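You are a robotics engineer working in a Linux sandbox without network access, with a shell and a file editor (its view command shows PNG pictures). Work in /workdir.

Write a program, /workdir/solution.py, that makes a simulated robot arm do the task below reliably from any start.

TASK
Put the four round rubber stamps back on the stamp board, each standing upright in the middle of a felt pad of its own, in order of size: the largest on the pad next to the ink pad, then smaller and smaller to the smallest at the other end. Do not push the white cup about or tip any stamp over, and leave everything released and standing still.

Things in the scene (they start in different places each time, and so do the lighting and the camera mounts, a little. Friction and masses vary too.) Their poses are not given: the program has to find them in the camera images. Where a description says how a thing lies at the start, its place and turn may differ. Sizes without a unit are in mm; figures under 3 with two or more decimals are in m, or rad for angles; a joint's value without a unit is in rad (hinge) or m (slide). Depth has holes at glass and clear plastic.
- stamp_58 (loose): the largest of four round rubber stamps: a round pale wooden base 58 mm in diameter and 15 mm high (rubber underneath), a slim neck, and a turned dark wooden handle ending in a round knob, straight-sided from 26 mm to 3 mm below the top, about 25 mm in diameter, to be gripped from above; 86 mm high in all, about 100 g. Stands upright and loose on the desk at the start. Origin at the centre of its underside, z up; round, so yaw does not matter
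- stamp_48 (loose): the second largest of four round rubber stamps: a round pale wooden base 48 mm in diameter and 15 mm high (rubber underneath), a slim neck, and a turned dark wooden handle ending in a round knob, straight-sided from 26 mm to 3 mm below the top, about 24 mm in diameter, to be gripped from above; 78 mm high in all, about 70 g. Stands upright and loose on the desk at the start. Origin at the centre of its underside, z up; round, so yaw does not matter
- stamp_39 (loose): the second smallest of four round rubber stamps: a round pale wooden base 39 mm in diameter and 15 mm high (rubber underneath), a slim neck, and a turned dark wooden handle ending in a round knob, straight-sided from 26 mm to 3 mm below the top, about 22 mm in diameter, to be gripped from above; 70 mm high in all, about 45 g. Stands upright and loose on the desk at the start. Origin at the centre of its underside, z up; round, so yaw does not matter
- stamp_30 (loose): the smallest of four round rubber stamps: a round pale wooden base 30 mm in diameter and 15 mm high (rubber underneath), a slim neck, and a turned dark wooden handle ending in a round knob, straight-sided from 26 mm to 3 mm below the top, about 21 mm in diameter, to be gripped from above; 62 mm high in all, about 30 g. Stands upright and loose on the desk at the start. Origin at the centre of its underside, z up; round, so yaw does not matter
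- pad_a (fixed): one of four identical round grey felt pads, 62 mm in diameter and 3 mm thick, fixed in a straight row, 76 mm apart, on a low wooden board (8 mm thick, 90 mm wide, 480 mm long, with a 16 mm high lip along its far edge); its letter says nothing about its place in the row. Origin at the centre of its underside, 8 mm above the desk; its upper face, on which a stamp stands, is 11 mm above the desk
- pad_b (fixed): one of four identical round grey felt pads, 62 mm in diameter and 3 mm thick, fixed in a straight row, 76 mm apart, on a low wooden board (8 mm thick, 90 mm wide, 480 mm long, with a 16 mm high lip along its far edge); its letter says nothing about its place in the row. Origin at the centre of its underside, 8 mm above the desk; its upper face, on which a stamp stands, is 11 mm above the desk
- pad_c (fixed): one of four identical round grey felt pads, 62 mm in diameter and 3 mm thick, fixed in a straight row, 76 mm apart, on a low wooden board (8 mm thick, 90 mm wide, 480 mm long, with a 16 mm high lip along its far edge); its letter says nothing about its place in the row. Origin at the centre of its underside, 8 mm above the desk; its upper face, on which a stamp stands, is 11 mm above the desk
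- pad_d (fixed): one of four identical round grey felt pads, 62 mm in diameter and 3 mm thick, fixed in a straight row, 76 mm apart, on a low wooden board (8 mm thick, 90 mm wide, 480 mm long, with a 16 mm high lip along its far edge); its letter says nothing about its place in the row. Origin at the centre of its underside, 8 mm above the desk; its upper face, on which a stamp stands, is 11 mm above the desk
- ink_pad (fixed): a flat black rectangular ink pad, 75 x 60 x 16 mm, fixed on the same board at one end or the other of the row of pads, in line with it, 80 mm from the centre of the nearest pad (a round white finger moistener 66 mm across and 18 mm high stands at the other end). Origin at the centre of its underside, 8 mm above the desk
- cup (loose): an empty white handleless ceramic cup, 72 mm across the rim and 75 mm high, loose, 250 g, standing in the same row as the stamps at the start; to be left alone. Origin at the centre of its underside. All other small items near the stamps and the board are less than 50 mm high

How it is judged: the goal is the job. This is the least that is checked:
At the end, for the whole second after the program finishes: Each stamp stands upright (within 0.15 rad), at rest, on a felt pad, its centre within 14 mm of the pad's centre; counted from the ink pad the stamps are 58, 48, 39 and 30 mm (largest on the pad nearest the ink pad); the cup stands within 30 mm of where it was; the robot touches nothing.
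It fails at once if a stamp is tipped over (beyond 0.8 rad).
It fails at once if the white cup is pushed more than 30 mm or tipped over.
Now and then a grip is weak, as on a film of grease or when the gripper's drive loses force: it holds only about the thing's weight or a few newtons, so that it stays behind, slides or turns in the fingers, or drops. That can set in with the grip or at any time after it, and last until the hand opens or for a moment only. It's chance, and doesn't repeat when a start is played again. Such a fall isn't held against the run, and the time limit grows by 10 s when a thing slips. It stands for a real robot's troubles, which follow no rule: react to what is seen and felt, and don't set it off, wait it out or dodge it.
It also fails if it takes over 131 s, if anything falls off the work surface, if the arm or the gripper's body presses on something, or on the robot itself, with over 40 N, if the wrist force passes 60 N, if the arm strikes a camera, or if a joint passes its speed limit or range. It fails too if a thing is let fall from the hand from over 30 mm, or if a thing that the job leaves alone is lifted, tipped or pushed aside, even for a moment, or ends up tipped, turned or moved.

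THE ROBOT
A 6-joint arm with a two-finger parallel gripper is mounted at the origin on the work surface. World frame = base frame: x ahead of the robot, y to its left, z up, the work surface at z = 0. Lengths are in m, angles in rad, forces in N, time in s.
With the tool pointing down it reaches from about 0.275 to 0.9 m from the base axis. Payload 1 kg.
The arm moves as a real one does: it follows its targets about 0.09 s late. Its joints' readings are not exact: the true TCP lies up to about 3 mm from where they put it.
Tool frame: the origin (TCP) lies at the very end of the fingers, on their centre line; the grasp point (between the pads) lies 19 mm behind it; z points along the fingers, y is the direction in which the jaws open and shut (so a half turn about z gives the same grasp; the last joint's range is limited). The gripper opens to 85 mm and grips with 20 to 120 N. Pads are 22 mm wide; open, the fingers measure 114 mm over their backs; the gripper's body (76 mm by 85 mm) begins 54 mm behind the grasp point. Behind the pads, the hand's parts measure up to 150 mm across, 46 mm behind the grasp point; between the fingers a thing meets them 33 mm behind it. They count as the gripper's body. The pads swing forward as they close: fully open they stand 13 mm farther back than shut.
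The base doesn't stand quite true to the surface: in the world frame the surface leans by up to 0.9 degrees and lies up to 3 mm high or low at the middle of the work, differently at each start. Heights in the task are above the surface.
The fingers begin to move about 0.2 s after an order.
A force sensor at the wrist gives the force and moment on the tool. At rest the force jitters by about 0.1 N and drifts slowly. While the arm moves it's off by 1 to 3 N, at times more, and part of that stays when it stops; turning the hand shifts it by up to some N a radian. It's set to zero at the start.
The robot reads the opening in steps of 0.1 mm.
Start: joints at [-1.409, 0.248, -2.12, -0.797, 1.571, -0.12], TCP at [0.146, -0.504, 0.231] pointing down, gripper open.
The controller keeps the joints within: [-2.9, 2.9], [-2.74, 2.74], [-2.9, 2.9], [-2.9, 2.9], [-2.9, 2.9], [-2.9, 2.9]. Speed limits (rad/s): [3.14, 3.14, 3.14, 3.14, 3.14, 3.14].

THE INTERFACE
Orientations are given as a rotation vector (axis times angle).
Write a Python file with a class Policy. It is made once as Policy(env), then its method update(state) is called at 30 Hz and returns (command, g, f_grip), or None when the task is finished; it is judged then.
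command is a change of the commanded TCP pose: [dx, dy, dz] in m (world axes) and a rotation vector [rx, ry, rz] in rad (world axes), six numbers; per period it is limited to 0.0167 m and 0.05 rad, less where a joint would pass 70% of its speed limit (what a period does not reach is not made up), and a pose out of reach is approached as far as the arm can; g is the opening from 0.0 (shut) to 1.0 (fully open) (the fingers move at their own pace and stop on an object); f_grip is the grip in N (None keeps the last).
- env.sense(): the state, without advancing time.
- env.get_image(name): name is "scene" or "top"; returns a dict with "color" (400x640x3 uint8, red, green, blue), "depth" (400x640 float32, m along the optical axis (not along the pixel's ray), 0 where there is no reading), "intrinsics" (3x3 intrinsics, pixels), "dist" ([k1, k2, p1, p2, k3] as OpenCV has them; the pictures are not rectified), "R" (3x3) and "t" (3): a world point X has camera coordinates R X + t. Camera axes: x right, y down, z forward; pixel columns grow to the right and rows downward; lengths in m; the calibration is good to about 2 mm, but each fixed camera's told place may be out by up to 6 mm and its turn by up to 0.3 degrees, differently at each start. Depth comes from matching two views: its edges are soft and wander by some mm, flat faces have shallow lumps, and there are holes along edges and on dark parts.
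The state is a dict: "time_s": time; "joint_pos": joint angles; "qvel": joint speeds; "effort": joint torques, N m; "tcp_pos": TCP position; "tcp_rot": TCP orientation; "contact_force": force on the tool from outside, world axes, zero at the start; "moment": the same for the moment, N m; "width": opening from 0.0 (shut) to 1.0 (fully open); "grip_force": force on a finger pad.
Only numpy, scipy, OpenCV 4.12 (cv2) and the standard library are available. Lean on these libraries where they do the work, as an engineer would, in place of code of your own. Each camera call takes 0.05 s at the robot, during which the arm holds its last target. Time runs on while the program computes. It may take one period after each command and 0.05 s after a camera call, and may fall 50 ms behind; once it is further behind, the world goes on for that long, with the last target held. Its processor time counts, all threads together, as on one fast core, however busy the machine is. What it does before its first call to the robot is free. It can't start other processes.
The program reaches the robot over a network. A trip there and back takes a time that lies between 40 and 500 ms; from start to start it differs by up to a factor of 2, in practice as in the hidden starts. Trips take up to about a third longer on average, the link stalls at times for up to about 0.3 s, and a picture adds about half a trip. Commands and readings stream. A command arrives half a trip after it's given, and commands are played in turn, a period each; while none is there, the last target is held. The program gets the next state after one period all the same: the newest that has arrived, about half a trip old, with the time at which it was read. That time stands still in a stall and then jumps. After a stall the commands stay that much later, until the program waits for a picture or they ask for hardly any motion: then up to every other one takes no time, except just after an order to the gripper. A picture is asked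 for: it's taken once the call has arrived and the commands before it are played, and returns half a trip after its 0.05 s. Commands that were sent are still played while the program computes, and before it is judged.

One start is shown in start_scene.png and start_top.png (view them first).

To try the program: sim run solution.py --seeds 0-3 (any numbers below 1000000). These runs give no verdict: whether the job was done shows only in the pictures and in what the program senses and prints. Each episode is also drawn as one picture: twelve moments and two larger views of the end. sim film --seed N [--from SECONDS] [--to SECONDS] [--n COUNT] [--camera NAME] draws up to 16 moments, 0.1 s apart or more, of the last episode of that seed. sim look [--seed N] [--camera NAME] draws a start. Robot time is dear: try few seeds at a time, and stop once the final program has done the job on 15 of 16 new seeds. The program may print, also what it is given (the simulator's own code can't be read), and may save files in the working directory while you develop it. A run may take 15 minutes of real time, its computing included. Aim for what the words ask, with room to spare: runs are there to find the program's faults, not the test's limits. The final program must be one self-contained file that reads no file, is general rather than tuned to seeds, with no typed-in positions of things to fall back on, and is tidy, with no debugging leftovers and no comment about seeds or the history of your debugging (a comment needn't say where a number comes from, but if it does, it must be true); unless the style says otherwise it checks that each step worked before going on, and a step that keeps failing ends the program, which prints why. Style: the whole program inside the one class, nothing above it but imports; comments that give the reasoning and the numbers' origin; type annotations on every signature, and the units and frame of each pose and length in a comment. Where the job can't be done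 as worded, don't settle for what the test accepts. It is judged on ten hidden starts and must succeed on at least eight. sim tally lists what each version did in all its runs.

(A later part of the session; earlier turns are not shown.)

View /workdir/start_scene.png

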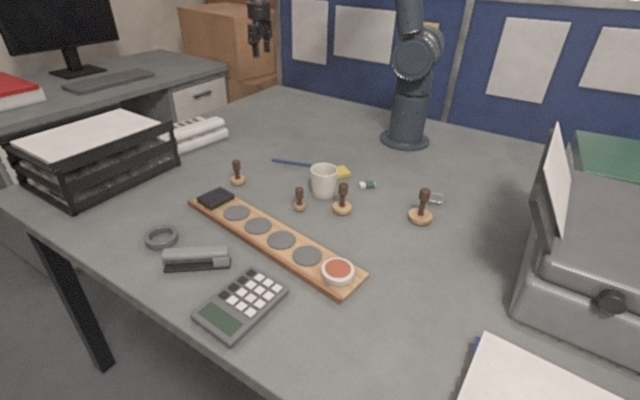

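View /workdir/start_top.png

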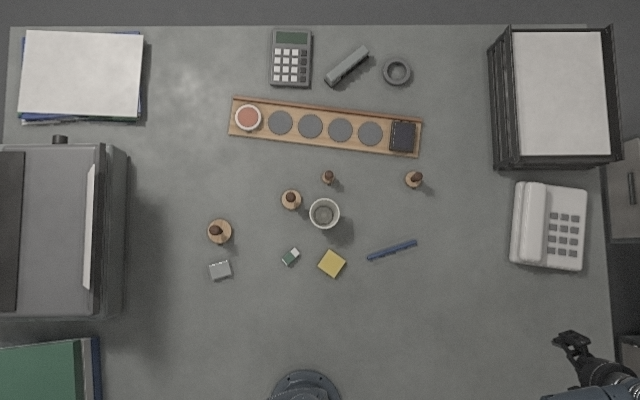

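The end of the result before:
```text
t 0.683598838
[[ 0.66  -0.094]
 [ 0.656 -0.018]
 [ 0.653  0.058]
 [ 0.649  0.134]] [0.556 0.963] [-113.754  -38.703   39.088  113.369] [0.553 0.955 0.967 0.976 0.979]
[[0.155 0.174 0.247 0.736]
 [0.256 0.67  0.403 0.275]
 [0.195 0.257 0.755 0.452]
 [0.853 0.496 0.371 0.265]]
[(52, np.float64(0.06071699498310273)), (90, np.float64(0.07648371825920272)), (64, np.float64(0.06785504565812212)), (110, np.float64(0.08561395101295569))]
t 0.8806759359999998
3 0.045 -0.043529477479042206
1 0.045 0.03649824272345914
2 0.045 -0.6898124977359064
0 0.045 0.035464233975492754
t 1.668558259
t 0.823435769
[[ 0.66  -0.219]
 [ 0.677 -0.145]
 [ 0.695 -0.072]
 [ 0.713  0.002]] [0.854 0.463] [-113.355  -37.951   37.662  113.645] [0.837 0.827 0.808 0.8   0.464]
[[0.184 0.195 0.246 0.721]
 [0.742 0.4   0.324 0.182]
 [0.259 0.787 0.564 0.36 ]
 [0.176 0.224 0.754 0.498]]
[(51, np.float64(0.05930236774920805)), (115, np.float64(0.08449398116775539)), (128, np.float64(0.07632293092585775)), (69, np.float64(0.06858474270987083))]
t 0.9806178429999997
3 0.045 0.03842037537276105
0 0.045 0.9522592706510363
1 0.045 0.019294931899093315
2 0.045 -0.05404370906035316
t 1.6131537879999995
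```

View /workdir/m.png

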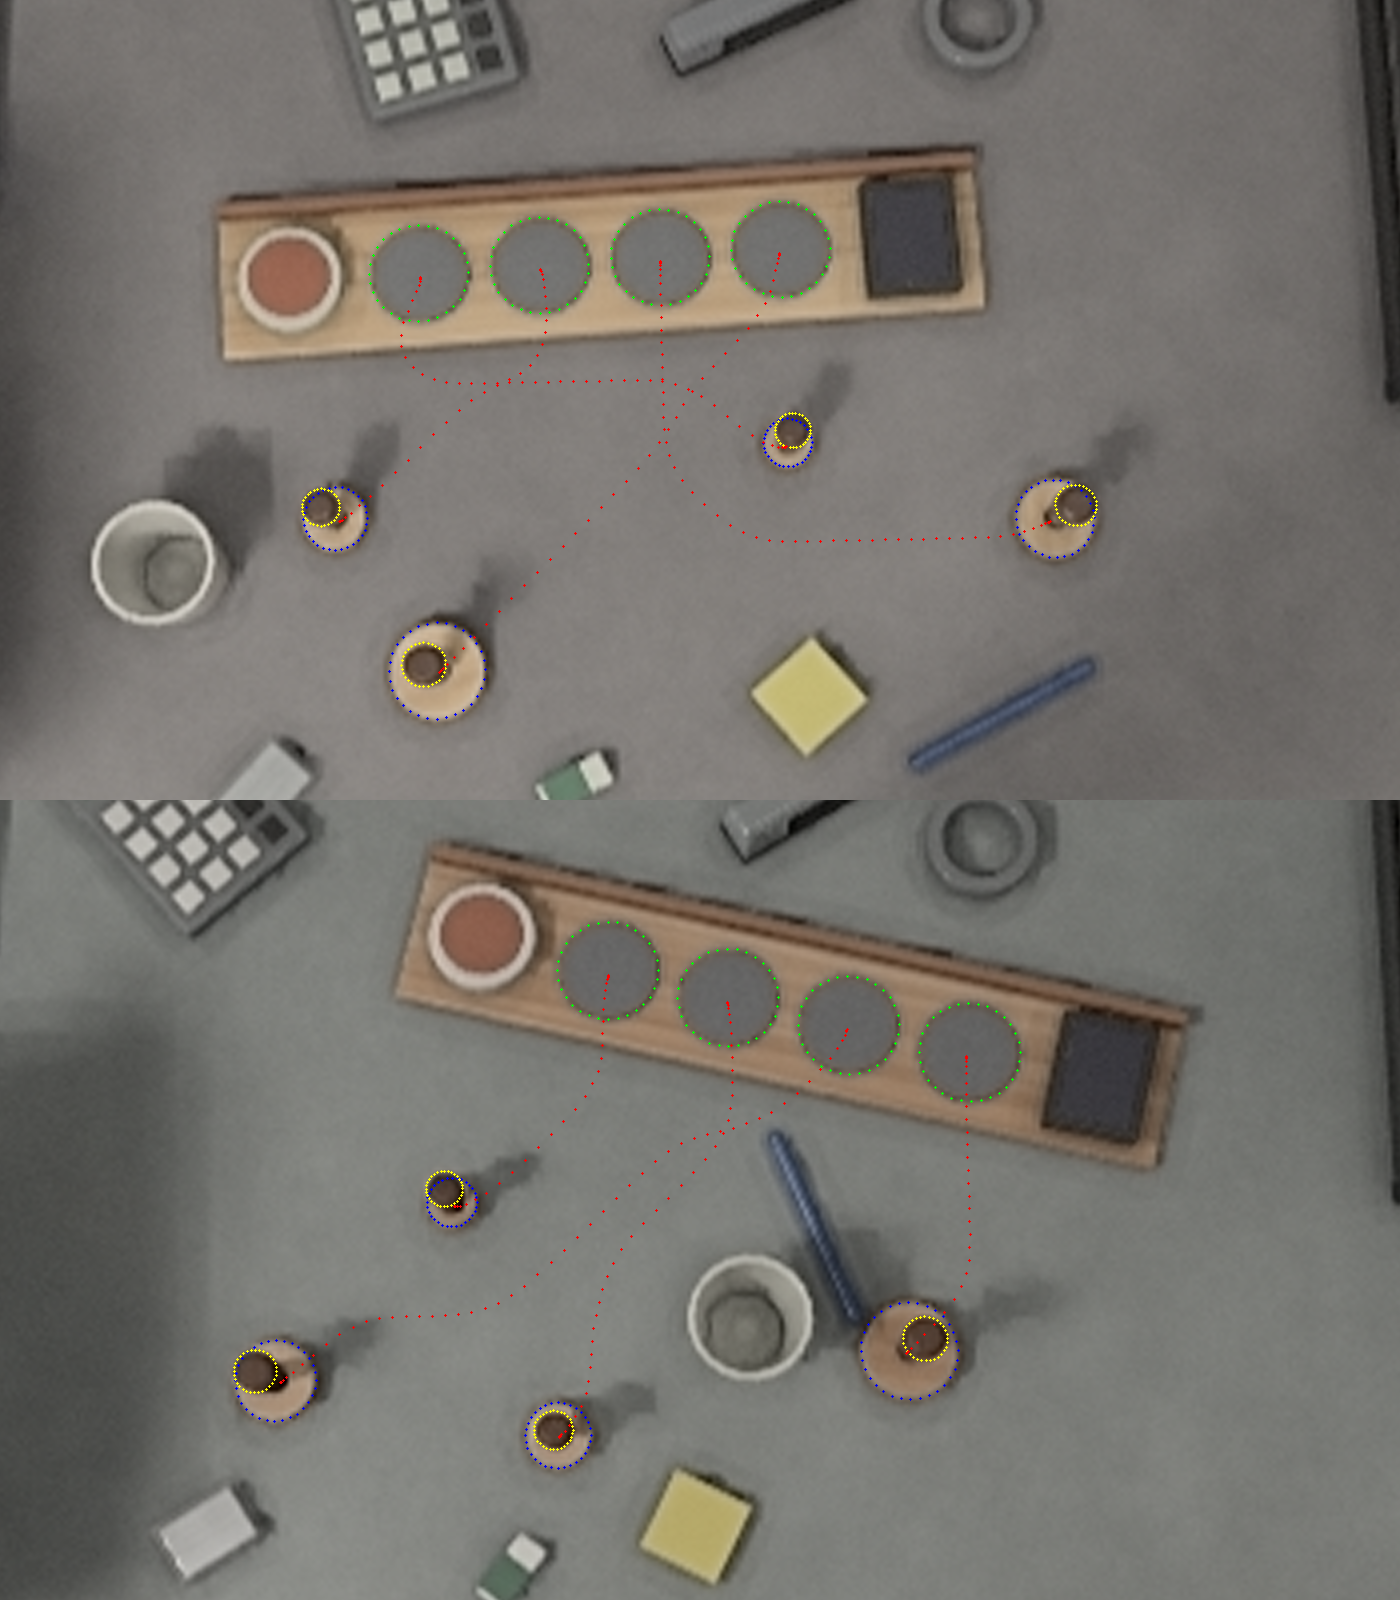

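```bash
cd /workdir; mkdir -p logs; cat > tail.py <<'E'


import pickle, os, time as _t
_P = Policy
class _Env:
    def __init__(s, env, log): s.env=env; s.log=log
    def sense(s): return s.env.sense()
    def get_image(s, c):
        im=s.env.get_image(c); s.log['img'].append((c,s.env.sense(),im)); return im
class Policy(_P):
    def __init__(self, env):
        np.set_printoptions(precision=3,suppress=True)
        self.log={'img':[],'st':[],'snap':[],'say':[]}; self.raw=env
        super().__init__(_Env(env,self.log))
    def say(self,t):
        self.log['say'].append((self.state['time_s'],t)); super().say(t)
    def snap(self,tag):
        self.log['snap'].append((tag,self.state,self.position.copy(),self.turn.as_rotvec(),self.raw.get_image('top' if tag=='cal' else 'scene')))
    def update(self,s):
        r=None
        try:
            r=super().update(s)
            self.log['st'].append((s,getattr(self,'position',None),self.opening,self.tcp() if hasattr(self,'origin') else None))
        finally:
            if r is None:
                n='/workdir/logs/%d_%d.pkl'%(_t.time()%100000,os.getpid()); print(n)
                self.log['vars']={k:v for k,v in self.__dict__.items() if k in('pads','lean','origin','top_plane')}
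                pickle.dump(self.log,open(n,'wb'))
        return r
E
cat solution.py tail.py > dbg.py; time sim run dbg.py --seeds 0
```

```text
seed 0: ran (58.1 s, 1.27 s of it while the program computed)
  peaks (forces smoothed over 0.04 s; joint_speed as a share of its limit): {'wrist_N': 16.08, 'joint_speed': 0.45}
  printed:
       3.3 s  settle [ 1.186 -2.073  2.024] [-0.002 -0.009 -0.001]
       3.3 s  0: [-184.006   42.278] 0.74 1: [-217.148  346.445] 0.78 2: [-268.625  104.289] 0.75 3: [-145.723   94.635] 0.72
       3.3 s  stamp 0 yaw -1.27 -1.24 lift 0.045
       6.3 s  settle [ 1.036 -1.912  1.898] [-0.007 -0.003 -0.   ]
      10.1 s  settle [-1.139 -2.991  0.386] [-0.005  0.    -0.002]
      11.1 s  settle [ 0.366 -1.454  1.174] [-0.006 -0.001 -0.   ]
      12.5 s  touch 1.7
      12.5 s  held True
      15.3 s  0: [-0.384 -0.458] 0.64 1: [-217.123  346.506] 0.78 2: [-268.858  104.265] 0.75 3: [-145.762   94.569] 0.72
      15.3 s  stamp 1 yaw 0.02 0.97 lift 0.045
      18.7 s  settle [ 1.447 -1.315  1.726] [ 0.    -0.008 -0.001]
      24.3 s  settle [-0.143 -0.782  0.667] [ 0.005 -0.003  0.001]
      25.5 s  settle [ 0.382 -1.699  1.268] [ 0.005 -0.004  0.   ]
      26.8 s  touch 2.8
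      26.8 s  held True
      30.0 s  0: [-0.492 -0.524] 0.67 1: [-0.135 -6.973] 0.80 2: [-268.856  104.247] 0.75 3: [-145.593   94.558] 0.72
      30.0 s  stamp 2 yaw -0.05 0.81 lift 0.045
      33.2 s  settle [ 1.6   -1.707  1.011] [-0.001 -0.007 -0.   ]
      37.7 s  settle [-1.204 -2.317  0.169] [ 0.004 -0.002 -0.002]
      38.9 s  settle [ 0.864 -1.512  1.648] [ 0.004 -0.006  0.   ]
      40.3 s  touch 1.5
      40.3 s  held True
      43.4 s  0: [-0.562 -0.258] 0.67 1: [-0.261 -7.041] 0.80 2: [-1.044 -5.895] 0.82 3: [-145.74   94.45] 0.72
      43.4 s  stamp 3 yaw 0.04 0.79 lift 0.045
      46.8 s  settle [ 0.477 -1.654  1.061] [-0.001 -0.006 -0.   ]
      50.5 s  settle [-0.896 -0.555  1.066] [ 0.004 -0.003  0.001]
      51.7 s  settle [ 0.208 -1.616  1.048] [ 0.004 -0.004  0.   ]
      53.0 s  touch 1.4
      53.0 s  held True
      56.4 s  0: [-0.617 -0.28 ] 0.67 1: [-0.028 -7.015] 0.80 2: [-1.039 -5.861] 0.82 3: [-0.885 -5.862] 0.83
    /workdir/logs/15451_2013.pkl
seed 0 drawn, picture: /workdir/pics/film_3_0.png
1 run

real	1m57.192s
user	0m0.043s
sys	0m0.018s
```

View /workdir/pics/film_3_0.png

```bash
cd /workdir; cat > l1.py <<'E'
import pickle,sys,cv2,numpy as np
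np.set_printoptions(precision=2,suppress=True,linewidth=160)
L=pickle.load(open(sys.argv[1],'rb'))
for a in sys.argv[2:]:
  t0,t1,*k=map(float,a.split(':'))
  for s,p,o,t in L['st'][::int(k[0]) if k else 1]:
    if t0<=s['time_s']<=t1 and p is not None: print('%.2f'%s['time_s'],p*1000,(t-p)*1000,'F',s['contact_force'],'o %.0f w %.1f g %.1f'%(o*1000,s['width']*85,s['grip_force']),'qv %.3f'%abs(s['qvel']).max())
  print()
E
python3 l1.py logs/15451_2013.pkl 0:1.4:2 5.8:8.6:2 10.6:13.6:2
python3 -c "
import pickle,cv2,numpy as np
L=pickle.load(open('logs/15451_2013.pkl','rb'))
S=L['snap'];print([s[0] for s in S]); print(S[0][1])
c=lambda i,x,y:cv2.resize(i['color'][y:y+140,x:x+220,::-1],None,fx=4,fy=4,interpolation=cv2.INTER_CUBIC)
cv2.imwrite('m.png',np.vstack([np.hstack([c(S[0][4],230,130),c(L['img'][-1][2],250,70)]),np.hstack([c(S[10][4],230,110),c(S[12][4],160,130)])]))"
```

View /workdir/m.png

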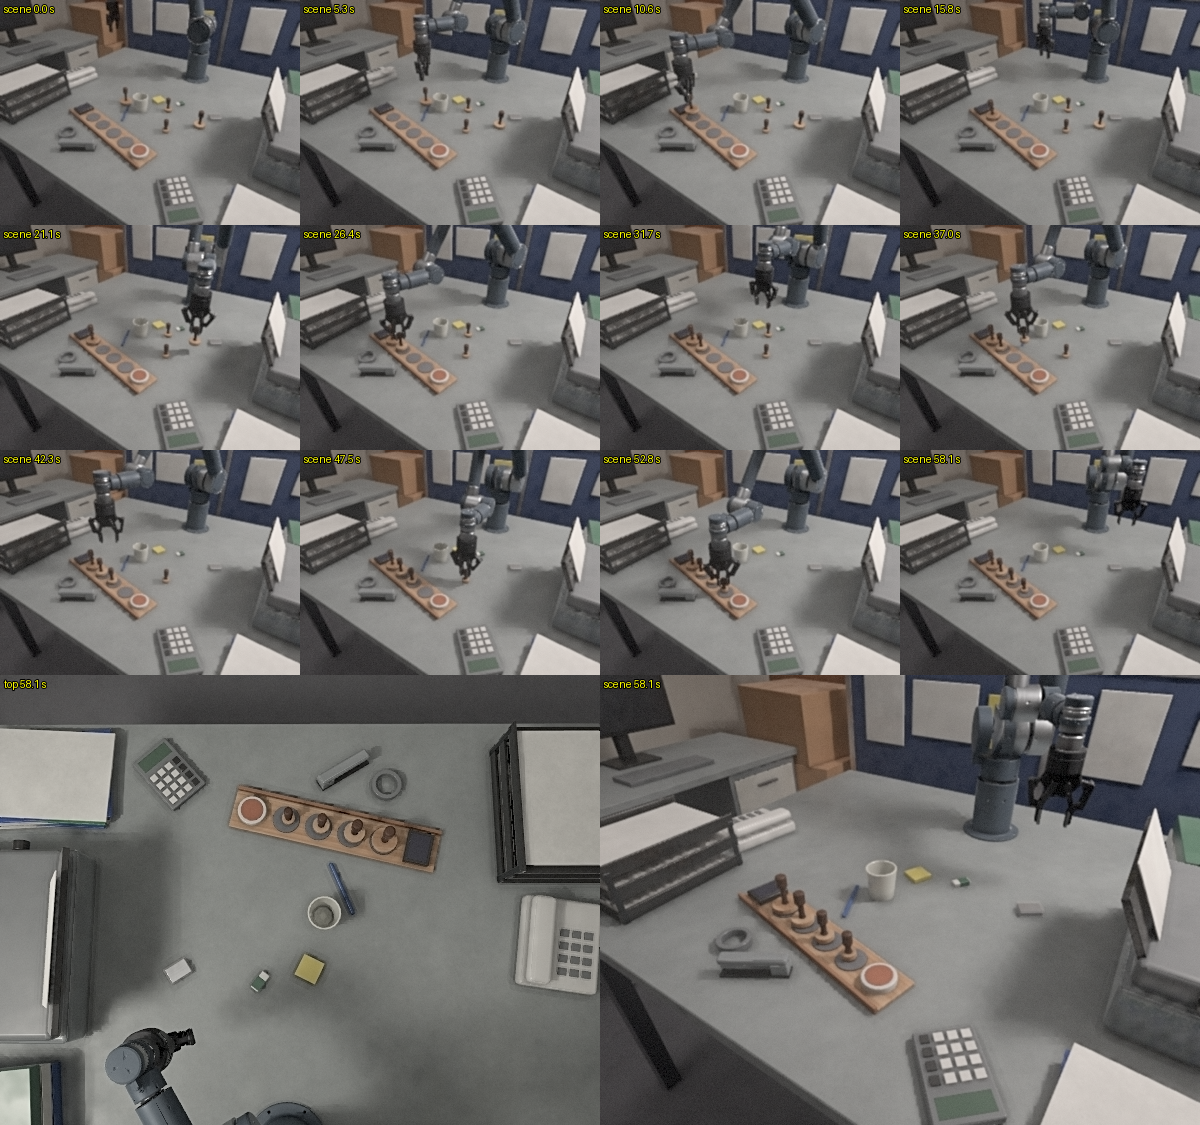

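```text
0.90 [ 145.97 -500.16  230.17] [-0.59 -0.2   0.08] F [-0.   -0.02  0.04] o 0 w 85.0 g 0.0 qv 0.001
0.98 [ 149.76 -498.87  229.63] [-4.38 -1.49  0.63] F [-0.   -0.04 -0.01] o 0 w 85.0 g 0.0 qv 0.001
1.04 [ 159.68 -495.5   228.2 ] [-14.3   -4.85   2.06] F [-0.04 -0.05  0.08] o 0 w 85.0 g 0.0 qv 0.001
1.11 [ 176.32 -489.34  225.77] [-30.81 -11.22   4.62] F [-0.78  0.18 -0.51] o 0 w 85.0 g 0.0 qv 0.083
1.18 [ 197.42 -480.62  222.66] [-46.89 -20.83   9.52] F [-1.24 -1.53  0.64] o 0 w 81.7 g 0.0 qv 0.334
1.25 [ 219.7  -470.23  219.29] [-57.97 -27.99  12.46] F [-1.63 -0.91  0.37] o 0 w 72.9 g 0.0 qv 0.500
1.32 [ 241.52 -458.66  215.91] [-62.68 -32.82  13.93] F [-2.68 -0.52 -0.43] o 0 w 63.6 g 0.0 qv 0.739
1.38 [ 262.76 -446.07  212.52] [-62.59 -36.74  14.71] F [0.31 1.15 0.61] o 0 w 53.8 g 0.0 qv 0.858

5.80 [ 475.42 -177.04   65.25] [ 1.29 -1.75 28.52] F [ 0.53 -0.17  0.38] o 52 w 52.0 g 0.0 qv 0.491
5.86 [ 475.42 -177.04   59.57] [ 1.33 -1.88 25.49] F [-0.03 -0.52  0.05] o 52 w 52.0 g 0.0 qv 0.476
5.92 [ 475.42 -177.04   56.79] [ 1.19 -1.91 18.48] F [ 0.63 -0.06  1.07] o 52 w 52.0 g 0.0 qv 0.427
5.99 [ 475.42 -177.04   56.04] [ 0.83 -1.84 10.6 ] F [ 0.73  0.55 -0.17] o 52 w 52.0 g 0.0 qv 0.338
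6.07 [ 475.42 -177.04   56.  ] [ 0.51 -1.73  4.1 ] F [-0.07  0.47 -0.44] o 52 w 52.0 g 0.0 qv 0.190
6.13 [ 475.42 -177.04   56.  ] [ 0.49 -1.73  1.71] F [-0.31  0.06 -0.55] o 52 w 52.0 g 0.0 qv 0.085
6.20 [ 475.42 -177.04   56.  ] [ 0.79 -1.81  1.55] F [-0.06  0.05  0.  ] o 52 w 52.0 g 0.0 qv 0.030
6.27 [ 475.42 -177.04   56.  ] [ 1.04 -1.91  1.9 ] F [-0.01 -0.14  0.19] o 0 w 52.0 g 0.0 qv 0.009
6.49 [ 475.42 -177.04   56.  ] [ 0.44 -1.62  1.55] F [-0.05  0.1  -0.19] o 0 w 52.0 g 0.0 qv 0.003
6.57 [ 475.42 -177.04   56.  ] [ 0.43 -1.61  1.58] F [-0.13 -0.11 -0.08] o 0 w 52.0 g 0.0 qv 0.009
6.63 [ 475.42 -177.04   56.  ] [ 0.47 -1.62  1.63] F [-0.04  0.15  0.08] o 0 w 52.0 g 0.0 qv 0.001
6.70 [ 475.42 -177.04   56.  ] [ 0.44 -1.56  1.59] F [0.1  0.12 0.02] o 0 w 51.5 g 0.0 qv 0.005
6.77 [ 475.42 -177.04   56.  ] [ 0.43 -1.55  1.56] F [ 0.04 -0.01 -0.01] o 0 w 42.5 g 0.0 qv 0.004
6.83 [ 475.42 -177.04   56.  ] [ 0.3  -1.5   1.36] F [ 0.11  0.06 -0.09] o 0 w 33.9 g 0.0 qv 0.004
6.89 [ 475.42 -177.04   56.  ] [ 0.06 -1.85  1.34] F [-0.76 -1.07  0.09] o 0 w 24.1 g 19.8 qv 0.044
6.97 [ 475.42 -177.04   56.  ] [ 0.29 -1.24  1.2 ] F [-0.04  0.36 -0.44] o 0 w 23.7 g 24.8 qv 0.010
7.03 [ 475.42 -177.04   56.  ] [ 0.32 -1.46  1.18] F [ 0.02 -0.05  0.02] o 0 w 23.7 g 24.8 qv 0.003
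7.10 [ 475.42 -177.04   56.02] [ 0.3  -1.36  1.17] F [-0.04  0.32  0.06] o 0 w 23.7 g 24.8 qv 0.005
7.33 [ 475.42 -177.04   56.42] [ 0.29 -1.35  0.77] F [ 0.08  0.25 -0.17] o 0 w 23.7 g 24.8 qv 0.002
7.39 [ 475.42 -177.04   57.91] [ 0.3  -1.38 -0.72] F [-0.03  0.14 -0.1 ] o 0 w 23.7 g 24.8 qv 0.002
7.46 [ 475.42 -177.04   60.96] [ 0.3  -1.37 -3.77] F [-0.08  0.22 -0.14] o 0 w 23.7 g 24.8 qv 0.002
7.53 [ 475.42 -177.04   65.4 ] [ 0.29 -1.37 -8.2 ] F [ 0.11  0.15 -0.46] o 0 w 23.7 g 24.8 qv 0.009
7.59 [ 475.42 -177.04   70.56] [ -0.36  -1.19 -12.57] F [-0.17  0.02 -2.05] o 0 w 23.7 g 24.9 qv 0.150
7.65 [ 475.42 -177.04   75.85] [ -0.62  -0.87 -15.1 ] F [-0.54  0.05 -1.96] o 0 w 23.7 g 24.9 qv 0.200
7.72 [ 475.42 -177.04   81.15] [ -0.32  -1.1  -14.44] F [-0.51  0.35 -1.7 ] o 0 w 23.7 g 24.9 qv 0.260
7.78 [ 475.42 -177.04   86.44] [ -0.19  -0.97 -14.63] F [ 0.39  0.66 -1.27] o 0 w 23.7 g 24.9 qv 0.268
7.86 [ 475.42 -177.04   91.6 ] [ -0.46  -0.88 -13.5 ] F [ 0.44  0.03 -0.45] o 0 w 23.7 g 24.9 qv 0.263
7.92 [ 475.42 -177.04   96.04] [ -0.82  -0.55 -13.35] F [-0.14  1.21 -0.48] o 0 w 23.7 g 24.9 qv 0.266
7.97 [ 475.42 -177.04   99.09] [ -1.28  -0.33 -11.98] F [-0.78 -0.02 -1.45] o 0 w 23.7 g 24.9 qv 0.270
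8.06 [ 475.42 -177.04  100.58] [-0.72 -0.5  -6.8 ] F [ 0.    0.41 -1.32] o 0 w 23.7 g 24.9 qv 0.221
8.12 [ 475.42 -177.04  100.98] [ 0.01 -0.84 -2.61] F [-0.39  0.08 -0.21] o 0 w 23.7 g 24.9 qv 0.150
8.18 [ 475.45 -177.07  101.  ] [ 0.18 -0.89 -0.59] F [-0.16  0.32 -0.65] o 0 w 23.7 g 24.9 qv 0.121
8.25 [ 475.96 -177.6   101.  ] [-0.47 -0.27  0.83] F [-0.01 -0.14 -0.81] o 0 w 23.7 g 24.9 qv 0.045
8.32 [ 477.89 -179.56  101.  ] [-2.45  1.67  1.04] F [-0.1  -0.03 -0.95] o 0 w 23.7 g 24.9 qv 0.015
8.38 [ 481.87 -183.53  101.  ] [-6.51  5.68  0.84] F [-0.31  0.26 -1.21] o 0 w 23.7 g 24.9 qv 0.018
8.45 [ 487.83 -189.13  101.  ] [-11.81  10.53   1.21] F [-0.9   0.32 -1.09] o 0 w 23.7 g 24.9 qv 0.073
8.53 [ 495.09 -195.28  101.  ] [-16.13  13.99   2.47] F [-0.94  1.39 -1.11] o 0 w 23.7 g 24.9 qv 0.206
8.58 [ 503.07 -200.87  101.  ] [-20.02  15.71   2.89] F [-0.42  0.59 -1.36] o 0 w 23.7 g 24.9 qv 0.306

10.60 [ 659.42 -219.32   87.07] [-0.32 -1.15 10.99] F [ 0.11 -0.13 -0.82] o 0 w 23.7 g 24.9 qv 0.102
10.67 [ 659.42 -219.32   83.37] [ 0.28 -1.42 11.85] F [ 0.4  -0.39 -0.16] o 0 w 23.7 g 24.9 qv 0.129
10.73 [ 659.42 -219.32   79.94] [ 0.78 -1.65 11.93] F [ 0.29 -0.39 -0.68] o 0 w 23.7 g 24.9 qv 0.121
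10.81 [ 659.42 -219.32   77.27] [ 1.08 -1.77 10.44] F [-0.32 -0.6  -0.89] o 0 w 23.7 g 24.9 qv 0.127
10.88 [ 659.42 -219.32   75.7 ] [ 1.08 -1.78  8.38] F [-0.19 -0.34 -0.82] o 0 w 23.7 g 24.9 qv 0.111
10.93 [ 659.42 -219.32   75.09] [ 0.77 -1.64  6.14] F [ 0.25 -0.5  -1.34] o 0 w 23.7 g 24.9 qv 0.092
11.01 [ 659.42 -219.32   75.  ] [ 0.2  -1.4   2.48] F [-0.06 -0.04 -1.43] o 0 w 23.7 g 24.9 qv 0.056
11.07 [ 659.42 -219.32   75.  ] [ 0.15 -1.37  1.21] F [-0.16  0.11 -1.55] o 0 w 23.7 g 24.9 qv 0.033
11.14 [ 659.42 -219.32   74.77] [ 0.37 -1.45  1.41] F [-0.38 -0.05 -1.04] o 0 w 23.7 g 24.9 qv 0.014
11.20 [ 659.42 -219.32   74.3 ] [ 0.58 -1.53  2.16] F [-0.19  0.16 -1.  ] o 0 w 23.7 g 24.9 qv 0.009
11.28 [ 659.42 -219.32   73.83] [ 0.5  -1.5   2.51] F [-0.33  0.04 -0.99] o 0 w 23.7 g 24.9 qv 0.008
11.32 [ 659.42 -219.32   73.37] [ 0.39 -1.45  2.84] F [-0.39  0.04 -1.16] o 0 w 23.7 g 24.9 qv 0.013
11.41 [ 659.42 -219.32   72.9 ] [ 0.55 -1.51  3.05] F [ 0.05 -0.28 -1.13] o 0 w 23.7 g 24.9 qv 0.013
11.46 [ 659.42 -219.32   72.43] [ 0.46 -1.5   3.02] F [ 0.06 -0.13 -1.23] o 0 w 23.7 g 24.9 qv 0.017
11.54 [ 659.42 -219.32   71.97] [ 0.3  -1.42  2.67] F [-0.12 -0.14 -1.31] o 0 w 23.7 g 24.9 qv 0.016
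11.61 [ 659.42 -219.32   71.5 ] [ 0.22 -1.39  2.54] F [-0.25 -0.05 -1.03] o 0 w 23.7 g 24.9 qv 0.015
11.67 [ 659.42 -219.32   71.03] [ 0.21 -1.4   2.57] F [-0.16 -0.14 -0.85] o 0 w 23.7 g 24.9 qv 0.016
11.74 [ 659.42 -219.32   70.57] [ 0.23 -1.41  2.52] F [ 0.09 -0.25 -0.96] o 0 w 23.7 g 24.9 qv 0.015
11.81 [ 659.42 -219.32   70.1 ] [ 0.23 -1.42  2.51] F [-0.11 -0.02 -0.91] o 0 w 23.7 g 24.9 qv 0.014
11.87 [ 659.42 -219.32   69.63] [ 0.21 -1.41  2.55] F [-0.29 -0.09 -0.92] o 0 w 23.7 g 24.9 qv 0.017
11.93 [ 659.42 -219.32   69.17] [ 0.21 -1.41  2.54] F [ 0.34 -0.13 -0.96] o 0 w 23.7 g 24.9 qv 0.014
12.01 [ 659.42 -219.32   68.7 ] [ 0.21 -1.42  2.48] F [ 0.05 -0.15 -1.23] o 0 w 23.7 g 24.9 qv 0.014
12.07 [ 659.42 -219.32   68.23] [ 0.21 -1.42  2.48] F [ 0.08  0.17 -1.07] o 0 w 23.7 g 24.9 qv 0.015
12.13 [ 659.42 -219.32   67.77] [ 0.2  -1.43  2.54] F [ 0.02  0.01 -1.14] o 0 w 23.7 g 24.9 qv 0.013
12.20 [ 659.42 -219.32   67.3 ] [ 0.2  -1.43  2.54] F [ 0.08 -0.09 -0.83] o 0 w 23.7 g 24.9 qv 0.017
12.27 [ 659.42 -219.32   66.83] [ 0.2  -1.43  2.54] F [-0.11  0.06 -1.03] o 0 w 23.7 g 24.9 qv 0.014
12.32 [ 659.42 -219.32   66.37] [ 0.2  -1.44  2.59] F [-0.08  0.24 -0.97] o 0 w 23.7 g 24.9 qv 0.014
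12.40 [ 659.42 -219.32   65.9 ] [ 0.32 -1.63  2.82] F [-0.98  0.21  0.27] o 0 w 23.7 g 25.1 qv 0.017
12.47 [ 659.42 -219.32   65.67] [ 0.48 -1.89  2.99] F [-2.12  0.32  2.59] o 52 w 23.7 g 25.4 qv 0.016
12.53 [ 659.42 -219.32   65.67] [ 0.61 -2.09  2.96] F [-2.88  0.63  4.32] o 52 w 23.7 g 25.8 qv 0.017
12.61 [ 659.42 -219.32   65.67] [ 0.78 -2.36  2.93] F [-4.24  0.65  6.74] o 52 w 23.7 g 26.2 qv 0.012
12.66 [ 659.42 -219.32   65.67] [ 0.83 -2.43  2.93] F [-4.42  0.63  7.41] o 52 w 23.7 g 26.4 qv 0.004
12.74 [ 659.42 -219.32   65.67] [ 0.84 -2.42  2.93] F [-4.56  0.55  7.28] o 52 w 23.7 g 26.4 qv 0.001
12.79 [ 659.42 -219.32   65.67] [ 0.98 -1.88  2.34] F [0.21 0.11 0.43] o 52 w 28.5 g 0.2 qv 0.093
12.88 [ 659.42 -219.32   65.67] [ 0.03 -0.95  0.51] F [ 0.04  0.67 -0.36] o 52 w 40.7 g 0.0 qv 0.009
12.93 [ 659.42 -219.32   65.92] [ 0.29 -1.18  0.65] F [ 0.   -0.09  0.22] o 52 w 49.4 g 0.0 qv 0.022
13.01 [ 659.42 -219.32   67.52] [ 0.22 -1.09 -1.07] F [ 0.13 -0.29  0.11] o 52 w 52.0 g 0.0 qv 0.009
13.07 [ 659.42 -219.32   71.72] [ 0.09 -1.04 -5.46] F [ 0.12  0.03 -0.26] o 52 w 52.0 g 0.0 qv 0.004
13.14 [ 659.42 -219.32   78.84] [  0.34  -1.15 -12.22] F [ 0.18 -0.18  0.35] o 52 w 52.0 g 0.0 qv 0.003
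13.21 [ 659.42 -219.32   88.  ] [ -0.2   -0.92 -21.48] F [ 0.43 -0.24 -0.54] o 52 w 52.0 g 0.0 qv 0.123
13.27 [ 659.42 -219.32   97.86] [ -1.34  -0.46 -29.13] F [-0.92  0.65 -1.92] o 52 w 52.0 g 0.0 qv 0.197
13.33 [ 659.42 -219.32  107.76] [ -1.02  -0.44 -31.01] F [ 0.3  -0.04 -0.7 ] o 52 w 52.0 g 0.0 qv 0.276
13.41 [ 659.42 -219.32  117.41] [ -0.89  -0.4  -28.9 ] F [ 0.47  0.29 -0.3 ] o 52 w 52.0 g 0.0 qv 0.313
13.47 [ 659.42 -219.32  125.72] [ -0.85  -0.27 -27.95] F [-0.79  0.43  0.49] o 52 w 52.0 g 0.0 qv 0.313
13.53 [ 659.42 -219.32  131.42] [ -0.52  -0.34 -24.26] F [-0.52  0.69 -0.43] o 52 w 52.0 g 0.0 qv 0.312

['cal', 'around', 'grip', 'hang', 'around', 'grip', 'hang', 'around', 'grip', 'hang', 'around', 'grip', 'hang']
{'time_s': 3.275, 'joint_pos': array([-0.40973372,  1.00027387, -2.56107705, -2.65347262,  1.83868127,
       -0.31254059]), 'qvel': array([ 0.00184281,  0.0069711 , -0.01439274, -0.00264344,  0.00107985,
       -0.00018619]), 'effort': array([  2.34837   , -19.73757623,  -5.07807598,  -4.80414533,
        -0.25017104,  -0.26807921]), 'tcp_pos': array([ 0.50145914, -0.08376283,  0.15593253]), 'tcp_rot': array([-2.93933521,  0.00662826, -1.08512191]), 'contact_force': array([-0.36768637, -0.442865  , -0.35921552]), 'moment': array([-0.00433924,  0.53702526, -0.00402106]), 'grip_force': 0.0, 'width': 0.0}
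```

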